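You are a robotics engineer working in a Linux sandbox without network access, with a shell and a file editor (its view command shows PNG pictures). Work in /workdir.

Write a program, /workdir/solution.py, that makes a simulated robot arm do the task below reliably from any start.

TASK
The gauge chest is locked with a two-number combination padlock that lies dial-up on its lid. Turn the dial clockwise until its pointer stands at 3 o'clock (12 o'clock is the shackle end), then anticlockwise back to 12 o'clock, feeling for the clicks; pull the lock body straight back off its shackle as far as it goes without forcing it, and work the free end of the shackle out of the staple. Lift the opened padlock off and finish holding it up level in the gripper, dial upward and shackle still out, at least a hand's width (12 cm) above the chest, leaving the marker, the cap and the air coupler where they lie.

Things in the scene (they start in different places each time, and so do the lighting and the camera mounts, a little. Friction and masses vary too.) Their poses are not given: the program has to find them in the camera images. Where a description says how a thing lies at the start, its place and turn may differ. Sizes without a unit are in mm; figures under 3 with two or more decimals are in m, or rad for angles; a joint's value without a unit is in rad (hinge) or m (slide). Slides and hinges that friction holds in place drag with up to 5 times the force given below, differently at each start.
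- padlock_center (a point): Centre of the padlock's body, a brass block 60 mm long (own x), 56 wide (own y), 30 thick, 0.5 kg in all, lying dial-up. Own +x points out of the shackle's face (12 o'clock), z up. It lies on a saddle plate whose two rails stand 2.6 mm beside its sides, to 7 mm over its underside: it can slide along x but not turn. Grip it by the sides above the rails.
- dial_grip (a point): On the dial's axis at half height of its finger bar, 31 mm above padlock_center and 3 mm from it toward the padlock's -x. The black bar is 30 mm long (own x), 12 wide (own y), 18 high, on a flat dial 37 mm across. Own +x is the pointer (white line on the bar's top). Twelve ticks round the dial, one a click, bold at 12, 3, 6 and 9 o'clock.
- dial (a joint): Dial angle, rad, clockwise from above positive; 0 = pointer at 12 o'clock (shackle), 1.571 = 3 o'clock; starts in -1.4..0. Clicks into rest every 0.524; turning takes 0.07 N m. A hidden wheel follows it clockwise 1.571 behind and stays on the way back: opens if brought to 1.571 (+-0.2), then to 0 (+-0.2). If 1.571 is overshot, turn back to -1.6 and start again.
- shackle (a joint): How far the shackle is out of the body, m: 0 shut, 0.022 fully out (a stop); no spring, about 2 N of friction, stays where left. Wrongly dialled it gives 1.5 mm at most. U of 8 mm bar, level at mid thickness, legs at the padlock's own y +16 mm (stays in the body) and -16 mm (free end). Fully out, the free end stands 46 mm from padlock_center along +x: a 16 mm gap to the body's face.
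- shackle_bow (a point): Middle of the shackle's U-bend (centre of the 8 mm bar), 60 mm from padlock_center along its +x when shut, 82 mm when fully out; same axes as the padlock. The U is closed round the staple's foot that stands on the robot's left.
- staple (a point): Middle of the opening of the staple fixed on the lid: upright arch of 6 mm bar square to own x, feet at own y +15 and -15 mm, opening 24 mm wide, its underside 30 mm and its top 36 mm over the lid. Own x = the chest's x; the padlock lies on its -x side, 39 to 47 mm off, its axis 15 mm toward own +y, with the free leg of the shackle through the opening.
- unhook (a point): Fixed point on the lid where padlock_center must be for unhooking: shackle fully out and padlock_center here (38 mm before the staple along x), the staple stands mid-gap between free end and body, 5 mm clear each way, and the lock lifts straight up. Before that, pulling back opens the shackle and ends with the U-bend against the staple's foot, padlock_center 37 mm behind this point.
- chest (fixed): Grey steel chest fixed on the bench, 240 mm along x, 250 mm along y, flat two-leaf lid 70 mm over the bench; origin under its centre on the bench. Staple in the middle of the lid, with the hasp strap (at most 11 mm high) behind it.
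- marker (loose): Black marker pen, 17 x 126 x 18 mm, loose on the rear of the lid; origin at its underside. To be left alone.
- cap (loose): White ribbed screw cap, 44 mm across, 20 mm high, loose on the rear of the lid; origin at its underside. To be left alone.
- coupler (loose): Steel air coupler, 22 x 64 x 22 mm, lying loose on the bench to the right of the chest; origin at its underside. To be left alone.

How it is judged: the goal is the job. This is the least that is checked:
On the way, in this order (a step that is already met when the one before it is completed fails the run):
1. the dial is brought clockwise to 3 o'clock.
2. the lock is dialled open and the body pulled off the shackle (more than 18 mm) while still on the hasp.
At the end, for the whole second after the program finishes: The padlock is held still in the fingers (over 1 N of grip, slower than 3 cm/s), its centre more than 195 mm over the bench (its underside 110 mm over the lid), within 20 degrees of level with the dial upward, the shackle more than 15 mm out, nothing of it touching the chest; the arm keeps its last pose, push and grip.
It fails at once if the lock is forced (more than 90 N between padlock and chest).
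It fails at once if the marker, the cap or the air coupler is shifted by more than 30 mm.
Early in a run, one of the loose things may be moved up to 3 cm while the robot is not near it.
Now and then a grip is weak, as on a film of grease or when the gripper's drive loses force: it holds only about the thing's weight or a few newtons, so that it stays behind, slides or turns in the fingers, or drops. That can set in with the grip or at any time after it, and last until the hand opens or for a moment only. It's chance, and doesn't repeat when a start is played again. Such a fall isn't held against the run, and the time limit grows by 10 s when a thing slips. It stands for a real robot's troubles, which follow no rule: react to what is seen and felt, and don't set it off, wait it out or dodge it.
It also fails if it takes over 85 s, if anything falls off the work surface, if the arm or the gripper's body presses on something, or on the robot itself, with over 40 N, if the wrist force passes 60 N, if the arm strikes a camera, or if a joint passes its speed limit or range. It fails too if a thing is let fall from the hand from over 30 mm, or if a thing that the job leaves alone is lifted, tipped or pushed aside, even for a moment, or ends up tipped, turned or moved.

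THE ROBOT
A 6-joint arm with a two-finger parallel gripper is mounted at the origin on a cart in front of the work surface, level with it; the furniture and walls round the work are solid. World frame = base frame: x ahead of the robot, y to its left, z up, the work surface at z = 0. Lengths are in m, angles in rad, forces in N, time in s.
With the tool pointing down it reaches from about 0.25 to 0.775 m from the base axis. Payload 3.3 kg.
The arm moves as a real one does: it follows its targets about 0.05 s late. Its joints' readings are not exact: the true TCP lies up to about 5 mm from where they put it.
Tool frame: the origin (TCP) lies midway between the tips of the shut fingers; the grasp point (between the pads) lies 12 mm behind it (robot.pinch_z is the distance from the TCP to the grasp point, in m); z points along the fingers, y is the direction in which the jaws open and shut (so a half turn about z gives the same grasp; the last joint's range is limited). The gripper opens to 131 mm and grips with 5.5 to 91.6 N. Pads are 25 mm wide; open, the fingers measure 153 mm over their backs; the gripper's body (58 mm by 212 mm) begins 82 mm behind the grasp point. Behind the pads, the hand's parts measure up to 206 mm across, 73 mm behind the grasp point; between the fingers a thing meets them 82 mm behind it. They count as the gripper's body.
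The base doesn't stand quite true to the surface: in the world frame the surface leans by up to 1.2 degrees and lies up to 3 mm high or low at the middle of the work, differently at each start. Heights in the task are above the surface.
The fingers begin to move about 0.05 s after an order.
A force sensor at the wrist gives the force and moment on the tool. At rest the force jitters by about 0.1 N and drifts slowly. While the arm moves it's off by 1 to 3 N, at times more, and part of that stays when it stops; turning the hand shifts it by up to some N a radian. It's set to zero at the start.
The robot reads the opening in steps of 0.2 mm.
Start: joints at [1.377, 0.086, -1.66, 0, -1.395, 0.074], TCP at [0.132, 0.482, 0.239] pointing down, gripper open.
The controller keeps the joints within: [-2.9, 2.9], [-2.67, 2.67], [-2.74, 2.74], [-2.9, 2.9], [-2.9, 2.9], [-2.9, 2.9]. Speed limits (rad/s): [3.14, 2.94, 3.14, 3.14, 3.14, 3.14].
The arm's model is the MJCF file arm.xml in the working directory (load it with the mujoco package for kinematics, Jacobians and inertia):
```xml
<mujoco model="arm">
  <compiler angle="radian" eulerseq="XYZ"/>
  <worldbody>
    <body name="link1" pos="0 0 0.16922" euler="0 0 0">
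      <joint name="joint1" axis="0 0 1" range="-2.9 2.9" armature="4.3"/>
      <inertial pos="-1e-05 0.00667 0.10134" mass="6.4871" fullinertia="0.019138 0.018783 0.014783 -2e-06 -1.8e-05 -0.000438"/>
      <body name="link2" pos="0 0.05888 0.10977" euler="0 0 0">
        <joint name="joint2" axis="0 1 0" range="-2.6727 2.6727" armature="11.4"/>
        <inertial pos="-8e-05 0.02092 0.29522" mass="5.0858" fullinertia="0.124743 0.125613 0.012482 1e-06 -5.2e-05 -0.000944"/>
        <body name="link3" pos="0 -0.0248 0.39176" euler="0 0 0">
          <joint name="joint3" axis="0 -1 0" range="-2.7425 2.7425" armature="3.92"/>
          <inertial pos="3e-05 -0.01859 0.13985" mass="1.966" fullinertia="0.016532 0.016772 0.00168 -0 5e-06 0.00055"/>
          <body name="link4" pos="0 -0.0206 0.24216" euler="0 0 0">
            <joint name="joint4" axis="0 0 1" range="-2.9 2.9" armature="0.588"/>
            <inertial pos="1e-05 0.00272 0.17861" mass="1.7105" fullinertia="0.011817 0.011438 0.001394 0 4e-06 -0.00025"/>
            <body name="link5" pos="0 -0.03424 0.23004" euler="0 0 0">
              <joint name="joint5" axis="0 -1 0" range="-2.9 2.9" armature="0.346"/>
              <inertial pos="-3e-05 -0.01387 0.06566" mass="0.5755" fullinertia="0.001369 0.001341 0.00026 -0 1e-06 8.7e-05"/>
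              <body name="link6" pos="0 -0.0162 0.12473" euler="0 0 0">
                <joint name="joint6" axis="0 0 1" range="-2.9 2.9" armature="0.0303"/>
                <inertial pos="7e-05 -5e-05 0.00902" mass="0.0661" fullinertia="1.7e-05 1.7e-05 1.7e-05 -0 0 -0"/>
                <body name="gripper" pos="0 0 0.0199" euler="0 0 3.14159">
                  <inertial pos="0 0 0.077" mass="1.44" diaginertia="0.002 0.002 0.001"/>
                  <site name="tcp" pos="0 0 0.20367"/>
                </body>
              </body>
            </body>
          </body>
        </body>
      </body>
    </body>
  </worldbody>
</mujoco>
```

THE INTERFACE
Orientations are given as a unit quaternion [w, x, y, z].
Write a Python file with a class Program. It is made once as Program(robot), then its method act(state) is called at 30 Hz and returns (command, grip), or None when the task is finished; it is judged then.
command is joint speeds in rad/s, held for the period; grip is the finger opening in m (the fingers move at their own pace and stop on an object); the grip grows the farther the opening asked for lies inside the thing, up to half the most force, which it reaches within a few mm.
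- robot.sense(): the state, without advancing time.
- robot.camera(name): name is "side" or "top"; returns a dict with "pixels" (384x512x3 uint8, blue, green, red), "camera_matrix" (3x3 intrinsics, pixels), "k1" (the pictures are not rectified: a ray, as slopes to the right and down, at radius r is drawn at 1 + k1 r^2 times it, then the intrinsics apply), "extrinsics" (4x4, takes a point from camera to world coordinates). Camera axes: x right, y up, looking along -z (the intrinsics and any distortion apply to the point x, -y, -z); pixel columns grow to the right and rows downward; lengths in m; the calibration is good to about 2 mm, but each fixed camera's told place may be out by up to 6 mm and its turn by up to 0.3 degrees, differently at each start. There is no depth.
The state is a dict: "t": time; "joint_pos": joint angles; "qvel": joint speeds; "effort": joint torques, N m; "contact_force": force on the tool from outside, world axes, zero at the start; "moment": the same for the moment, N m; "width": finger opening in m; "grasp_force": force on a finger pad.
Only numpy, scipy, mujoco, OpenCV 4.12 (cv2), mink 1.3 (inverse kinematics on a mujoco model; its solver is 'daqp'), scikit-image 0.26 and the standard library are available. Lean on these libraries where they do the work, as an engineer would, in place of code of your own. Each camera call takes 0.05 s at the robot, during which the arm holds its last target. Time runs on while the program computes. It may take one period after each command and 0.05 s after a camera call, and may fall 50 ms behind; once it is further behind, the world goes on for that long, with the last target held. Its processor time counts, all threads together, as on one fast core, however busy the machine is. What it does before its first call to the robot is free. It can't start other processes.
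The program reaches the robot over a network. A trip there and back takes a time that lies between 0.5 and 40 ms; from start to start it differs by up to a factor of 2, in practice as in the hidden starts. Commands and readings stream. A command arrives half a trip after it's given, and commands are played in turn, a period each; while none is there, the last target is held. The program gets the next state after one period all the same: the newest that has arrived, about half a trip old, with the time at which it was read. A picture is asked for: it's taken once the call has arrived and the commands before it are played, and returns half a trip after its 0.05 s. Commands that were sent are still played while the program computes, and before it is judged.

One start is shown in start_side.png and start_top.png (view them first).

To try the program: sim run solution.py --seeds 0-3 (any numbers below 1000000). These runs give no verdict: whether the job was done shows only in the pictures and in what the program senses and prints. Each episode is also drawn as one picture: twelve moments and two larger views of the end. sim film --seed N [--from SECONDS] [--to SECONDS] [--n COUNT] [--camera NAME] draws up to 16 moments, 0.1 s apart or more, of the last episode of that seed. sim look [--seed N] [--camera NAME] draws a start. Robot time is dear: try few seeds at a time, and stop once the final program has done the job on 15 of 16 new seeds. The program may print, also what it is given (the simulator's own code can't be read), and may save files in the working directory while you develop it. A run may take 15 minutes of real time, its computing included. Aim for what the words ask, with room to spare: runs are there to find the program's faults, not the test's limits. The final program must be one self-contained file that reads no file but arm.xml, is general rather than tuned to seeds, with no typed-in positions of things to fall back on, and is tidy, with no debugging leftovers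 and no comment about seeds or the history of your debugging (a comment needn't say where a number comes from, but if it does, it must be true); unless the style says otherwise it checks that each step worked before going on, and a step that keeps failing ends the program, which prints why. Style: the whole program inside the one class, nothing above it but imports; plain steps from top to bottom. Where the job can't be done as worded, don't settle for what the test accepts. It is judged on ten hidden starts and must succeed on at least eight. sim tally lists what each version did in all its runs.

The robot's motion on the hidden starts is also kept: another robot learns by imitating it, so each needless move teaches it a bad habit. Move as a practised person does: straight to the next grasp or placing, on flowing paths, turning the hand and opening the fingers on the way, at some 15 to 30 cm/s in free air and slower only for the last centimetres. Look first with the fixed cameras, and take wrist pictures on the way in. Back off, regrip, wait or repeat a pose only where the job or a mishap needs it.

View /workdir/start_side.png

View /workdir/start_top.png

```bash
cd /workdir; ls -la; sim --help; sim run --help; sim look --help; sim film --help; nproc; python -V
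```

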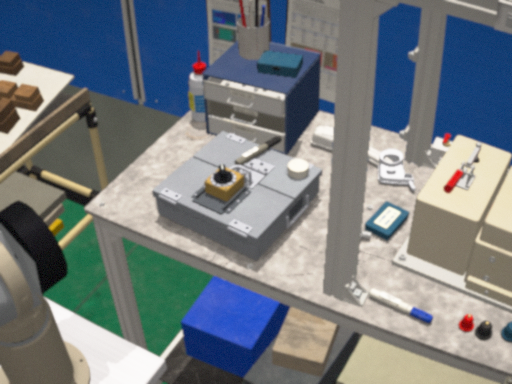

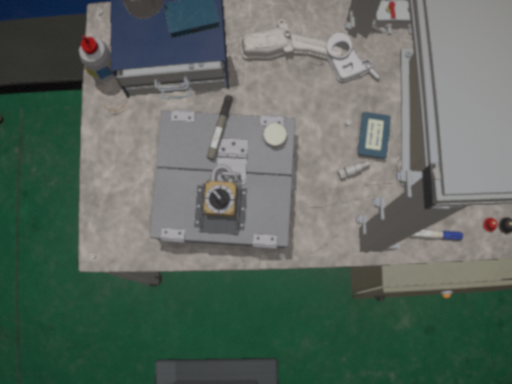

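```text
total 548
drwxr-xr-x  3 agent agent   4096 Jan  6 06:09 .
drwxr-xr-x 23 root  root    4096 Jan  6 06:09 ..
-rw-r--r--  1 agent agent   2087 Jan  1  1970 arm.xml
drwxr-xr-x  2 agent agent   4096 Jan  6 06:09 pics
-rw-r--r--  1 agent agent 326631 Jan  1  1970 start_side.png
-rw-r--r--  1 agent agent 214126 Jan  1  1970 start_top.png
usage: sim [-h] {run,look,film,tally} ...

positional arguments:
  {run,look,film,tally}

options:
  -h, --help            show this help message and exit
usage: sim run [-h] [--seeds SEEDS] [--film] program

positional arguments:
  program

options:
  -h, --help     show this help message and exit
  --seeds SEEDS
  --film
usage: sim look [-h] [--seed SEED] [--camera CAMERA]

options:
  -h, --help       show this help message and exit
  --seed SEED
  --camera CAMERA
usage: sim film [-h] [--seed SEED] [--from START] [--to STOP] [--n N]
                [--camera CAMERA]

options:
  -h, --help       show this help message and exit
  --seed SEED
  --from START
  --to STOP
  --n N
  --camera CAMERA
4
Python 3.13.15
```

```bash
cd /workdir; mkdir -p data; cat > grab.py <<'E'
import numpy as np, pickle, time, os
class Program:
    def __init__(s, robot):
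        s.r=robot
    def act(s, st):
        d={n:[s.r.camera(n) for _ in range(2)] for n in ('top','side')}
        print(st, s.r.pinch_z, [a for a in dir(s.r) if a[0]!='_'])
        for n in d:
            print(n,{k:v for k,v in d[n][0].items() if k!='pixels'})
        i=len(os.listdir('/workdir/data'))
        pickle.dump(d,open(f'/workdir/data/g{i}.pkl','wb'))
        return None
E
time sim run grab.py --seeds 0-5; ls data pics
```

```text
seed 0: ran (1.52 s)
  peaks (forces smoothed over 0.04 s; joint_speed as a share of its limit): {'wrist_N': 0.03, 'joint_speed': 0.0}
  printed:
    {'t': 0.0, 'joint_pos': array([ 1.37698304e+00,  8.64881729e-02, -1.66075654e+00,  1.18588000e-04,
           -1.39519168e+00,  7.39551909e-02]), 'qvel': array([ 0.00082453, -0.00032826, -0.00079661, -0.00051242, -0.00144993,
           -0.00016995]), 'effort': array([-1.56565895e-02, -2.86949400e+01,  1.89858279e+01, -9.67870821e-01,
           -6.30649623e-02,  1.79174578e-03]), 'contact_force': array([0., 0., 0.]), 'moment': array([-5.26619889e-05, -7.40971008e-04,  4.48221069e-04]), 'grasp_force': 0.0, 'width': 0.131274} 0.0115 ['MotionError', 'camera', 'pinch_z', 'sense']
    top {'camera_matrix': array([[722.92320413,   0.        , 258.17173786],
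           [  0.        , 722.92320413, 177.48416546],
           [  0.        ,   0.        ,   1.        ]]), 'k1': -0.3562558711590294, 'extrinsics': array([[ 2.56678472e-03,  9.80423987e-01, -1.96881228e-01,
             3.00839080e-01],
           [-9.99959435e-01,  8.16641476e-04, -8.97000554e-03,
            -1.40362913e-01],
           [-8.63362721e-03,  1.96896266e-01,  9.80386312e-01,
             1.38812676e+00],
           [ 0.00000000e+00,  0.00000000e+00,  0.00000000e+00,
             1.00000000e+00]])}
    side {'camera_matrix': array([[677.51796559,   0.        , 256.22786732],
           [  0.        , 677.51796559, 185.5584601 ],
           [  0.        ,   0.        ,   1.        ]]), 'k1': -0.357882043565429, 'extrinsics': array([[ 0.44659528,  0.56827159, -0.69110061, -0.36946908],
           [-0.89427455,  0.25869256, -0.36517282, -0.63799996],
           [-0.02873476,  0.78111814,  0.6237217 ,  0.91888975],
           [ 0.        ,  0.        ,  0.        ,  1.        ]])}
seed 1: ran (1.51 s)
  peaks (forces smoothed over 0.04 s; joint_speed as a share of its limit): {'wrist_N': 0.02, 'joint_speed': 0.0}
  printed:
    {'t': 0.0, 'joint_pos': array([ 1.37701264e+00,  8.65004432e-02, -1.66078680e+00,  1.03692986e-04,
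           -1.39519308e+00,  7.40106249e-02]), 'qvel': array([-2.18525433e-04,  2.67141066e-04, -7.02221821e-04,  5.84990459e-05,
            1.11567310e-03,  1.14611571e-03]), 'effort': array([-3.79801794e-01, -2.20406167e+01,  1.90889943e+01, -1.01676001e+00,
           -4.84709186e-03,  4.22256638e-03]), 'contact_force': array([0., 0., 0.]), 'moment': array([0.00858828, 0.00572519, 0.00323616]), 'grasp_force': 0.0, 'width': 0.131274} 0.0115 ['MotionError', 'camera', 'pinch_z', 'sense']
    top {'camera_matrix': array([[722.92320413,   0.        , 258.17173786],
           [  0.        , 722.92320413, 177.48416546],
           [  0.        ,   0.        ,   1.        ]]), 'k1': -0.3562558711590294, 'extrinsics': array([[-0.01896239,  0.98744806, -0.15680162,  0.32303209],
           [-0.99980826, -0.01796126,  0.0077993 , -0.13408786],
           [ 0.00488505,  0.15691945,  0.98759932,  1.3845586 ],
           [ 0.        ,  0.        ,  0.        ,  1.        ]])}
    side {'camera_matrix': array([[677.51796559,   0.        , 256.22786732],
           [  0.        , 677.51796559, 185.5584601 ],
           [  0.        ,   0.        ,   1.        ]]), 'k1': -0.357882043565429, 'extrinsics': array([[ 0.44943534,  0.59749958, -0.66407991, -0.33642691],
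           [-0.89320894,  0.28923446, -0.3442691 , -0.62170802],
           [-0.01362585,  0.74788881,  0.66368416,  0.95973405],
           [ 0.        ,  0.        ,  0.        ,  1.        ]])}
seed 2: ran (1.52 s)
  peaks (forces smoothed over 0.04 s; joint_speed as a share of its limit): {'wrist_N': 0.02, 'joint_speed': 0.0}
  printed:
    {'t': 0.0, 'joint_pos': array([ 1.37703037e+00,  8.65099522e-02, -1.66077211e+00,  1.15302788e-04,
           -1.39520695e+00,  7.40275596e-02]), 'qvel': array([-0.00033351, -0.00046659,  0.00079572,  0.00069751,  0.00170021,
           -0.00151163]), 'effort': array([ 7.28060900e-02, -2.88360744e+01,  1.89621477e+01, -9.55939993e-01,
           -7.47922210e-02, -3.38760450e-03]), 'contact_force': array([0., 0., 0.]), 'moment': array([-0.00013184,  0.00124769,  0.00094087]), 'grasp_force': 0.0, 'width': 0.131274} 0.0115 ['MotionError', 'camera', 'pinch_z', 'sense']
    top {'camera_matrix': array([[722.92320413,   0.        , 258.17173786],
           [  0.        , 722.92320413, 177.48416546],
           [  0.        ,   0.        ,   1.        ]]), 'k1': -0.3562558711590294, 'extrinsics': array([[-0.02888943,  0.98021177, -0.1958323 ,  0.28144883],
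           [-0.99933273, -0.03270286, -0.01626686, -0.16267591],
           [-0.02234925,  0.19523169,  0.98050247,  1.40797246],
           [ 0.        ,  0.        ,  0.        ,  1.        ]])}
    side {'camera_matrix': array([[677.51796559,   0.        , 256.22786732],
           [  0.        , 677.51796559, 185.5584601 ],
           [  0.        ,   0.        ,   1.        ]]), 'k1': -0.357882043565429, 'extrinsics': array([[ 0.46992932,  0.55425452, -0.68699954, -0.35041425],
           [-0.88224065,  0.26970065, -0.38589246, -0.640767  ],
           [-0.02859842,  0.7874411 ,  0.61572611,  0.92904735],
           [ 0.        ,  0.        ,  0.        ,  1.        ]])}
seed 3: ran (1.52 s)
  peaks (forces smoothed over 0.04 s; joint_speed as a share of its limit): {'wrist_N': 0.04, 'joint_speed': 0.0}
  printed:
    {'t': 0.0, 'joint_pos': array([ 1.37700170e+00,  8.65035510e-02, -1.66079337e+00,  1.06047344e-04,
           -1.39515817e+00,  7.39995192e-02]), 'qvel': array([-0.00071281,  0.00071265,  0.00021434,  0.00095821,  0.00010684,
           -0.0010814 ]), 'effort': array([ 4.39132127e-01, -2.86562763e+01,  1.89918377e+01, -8.90603984e-01,
           -5.79746705e-02, -7.30105808e-04]), 'contact_force': array([0., 0., 0.]), 'moment': array([-0.00676107,  0.00105897,  0.00515414]), 'grasp_force': 0.0, 'width': 0.131274} 0.0115 ['MotionError', 'camera', 'pinch_z', 'sense']
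    top {'camera_matrix': array([[722.92320413,   0.        , 258.17173786],
           [  0.        , 722.92320413, 177.48416546],
           [  0.        ,   0.        ,   1.        ]]), 'k1': -0.3562558711590294, 'extrinsics': array([[-0.01214866,  0.97980481, -0.19958691,  0.27384501],
           [-0.99986565, -0.01410001, -0.00835841, -0.15161883],
           [-0.01100378,  0.19945856,  0.97984448,  1.39696824],
           [ 0.        ,  0.        ,  0.        ,  1.        ]])}
    side {'camera_matrix': array([[677.51796559,   0.        , 256.22786732],
           [  0.        , 677.51796559, 185.5584601 ],
           [  0.        ,   0.        ,   1.        ]]), 'k1': -0.357882043565429, 'extrinsics': array([[ 0.48957871,  0.52410374, -0.69687011, -0.38852122],
           [-0.87141268,  0.32237318, -0.36975055, -0.63558279],
           [ 0.03086459,  0.78828345,  0.6145377 ,  0.91269509],
           [ 0.        ,  0.        ,  0.        ,  1.        ]])}
seed 4: ran (1.51 s)
  peaks (forces smoothed over 0.04 s; joint_speed as a share of its limit): {'wrist_N': 0.02, 'joint_speed': 0.0}
  printed:
    {'t': 0.0, 'joint_pos': array([ 1.37701475e+00,  8.64998368e-02, -1.66077965e+00,  1.34748171e-04,
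           -1.39518925e+00,  7.39980115e-02]), 'qvel': array([-0.00012876,  0.00034019, -0.00024078, -0.0006881 , -0.00080379,
            0.00062883]), 'effort': array([-2.74074193e-01, -2.80854445e+01,  1.90970599e+01, -9.97969390e-01,
           -1.06959671e-02, -2.52048932e-03]), 'contact_force': array([0., 0., 0.]), 'moment': array([ 0.00119936, -0.0022432 ,  0.0104971 ]), 'grasp_force': 0.0, 'width': 0.131274} 0.0115 ['MotionError', 'camera', 'pinch_z', 'sense']
    top {'camera_matrix': array([[722.92320413,   0.        , 258.17173786],
           [  0.        , 722.92320413, 177.48416546],
           [  0.        ,   0.        ,   1.        ]]), 'k1': -0.3562558711590294, 'extrinsics': array([[-7.45990606e-02,  9.79455307e-01, -1.87356030e-01,
             3.18536091e-01],
           [-9.97212745e-01, -7.35177379e-02,  1.27233455e-02,
            -1.32526740e-01],
           [-1.31204321e-03,  1.87782971e-01,  9.82209669e-01,
             1.38311852e+00],
           [ 0.00000000e+00,  0.00000000e+00,  0.00000000e+00,
             1.00000000e+00]])}
    side {'camera_matrix': array([[677.51796559,   0.        , 256.22786732],
           [  0.        , 677.51796559, 185.5584601 ],
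           [  0.        ,   0.        ,   1.        ]]), 'k1': -0.357882043565429, 'extrinsics': array([[ 0.4607098 ,  0.56369665, -0.68556004, -0.35197939],
           [-0.8874455 ,  0.30446879, -0.34603359, -0.6181182 ],
           [ 0.01367366,  0.76781824,  0.64052181,  0.96041338],
           [ 0.        ,  0.        ,  0.        ,  1.        ]])}
seed 5: ran (1.52 s)
  peaks (forces smoothed over 0.04 s; joint_speed as a share of its limit): {'wrist_N': 0.04, 'joint_speed': 0.0}
  printed:
    {'t': 0.0, 'joint_pos': array([ 1.37701382e+00,  8.64900945e-02, -1.66078337e+00,  8.30128608e-05,
           -1.39517484e+00,  7.39717529e-02]), 'qvel': array([ 0.00063472,  0.00147835, -0.00059167, -0.00058119,  0.00041147,
            0.00023638]), 'effort': array([-1.76671096e-02, -2.26819062e+01,  1.89386457e+01, -9.66974635e-01,
           -8.88575274e-02,  2.11721115e-03]), 'contact_force': array([0., 0., 0.]), 'moment': array([-0.01010231, -0.00355309, -0.00086187]), 'grasp_force': 0.0, 'width': 0.131274} 0.0115 ['MotionError', 'camera', 'pinch_z', 'sense']
    top {'camera_matrix': array([[722.92320413,   0.        , 258.17173786],
           [  0.        , 722.92320413, 177.48416546],
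           [  0.        ,   0.        ,   1.        ]]), 'k1': -0.3562558711590294, 'extrinsics': array([[-0.03750489,  0.97829032, -0.20381717,  0.27726896],
           [-0.99908598, -0.0408946 , -0.01244343, -0.16139015],
           [-0.02050831,  0.20316419,  0.97892989,  1.40650616],
           [ 0.        ,  0.        ,  0.        ,  1.        ]])}
    side {'camera_matrix': array([[677.51796559,   0.        , 256.22786732],
           [  0.        , 677.51796559, 185.5584601 ],
           [  0.        ,   0.        ,   1.        ]]), 'k1': -0.357882043565429, 'extrinsics': array([[ 0.48587148,  0.56166706, -0.66967083, -0.34090791],
           [-0.87340362,  0.28299737, -0.39633144, -0.64885352],
           [-0.03309123,  0.77745907,  0.62806239,  0.92132   ],
           [ 0.        ,  0.        ,  0.        ,  1.        ]])}
6 run
data:
g0.pkl
g1.pkl
g2.pkl
g3.pkl
g4.pkl
g5.pkl

pics:

real	0m28.476s
user	0m0.042s
sys	0m0.017s
```

```bash
cd /workdir; cat > util.py <<'E'
import numpy as np, cv2, pickle
def proj(c,P):
    T=c['extrinsics'];p=(np.asarray(P)-T[:3,3])@T[:3,:3]
    s=np.stack([p[...,0]/-p[...,2],p[...,1]/p[...,2]],-1)
    s=s*(1+c['k1']*(s**2).sum(-1,keepdims=True))
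    K=c['camera_matrix'];return s*[K[0,0],K[1,1]]+K[:2,2]
def brass(c):
    h=cv2.cvtColor(c['pixels'],cv2.COLOR_BGR2HSV)
    return (h[...,0]>12)&(h[...,0]<30)&(h[...,1]>100)&(h[...,2]>60)
E
cat > v1.py <<'E'
from util import *
rows=[];full=[]
for i in range(6):
    d=pickle.load(open(f'data/g{i}.pkl','rb'))
    full.append(np.vstack([d['top'][0]['pixels'],d['side'][0]['pixels']]))
    print(i,(d['top'][0]['pixels'].astype(float)-d['top'][1]['pixels']).std())
cv2.imwrite('o.png',np.vstack([np.hstack(full[:3]),np.hstack(full[3:])]))
E
python v1.py
```

View /workdir/o.png

```text
0 0.9698826907163262
1 0.9606636717186569
2 0.956369881877695
3 0.9335916462375448
4 1.029478206328803
5 1.0064192183823528
```

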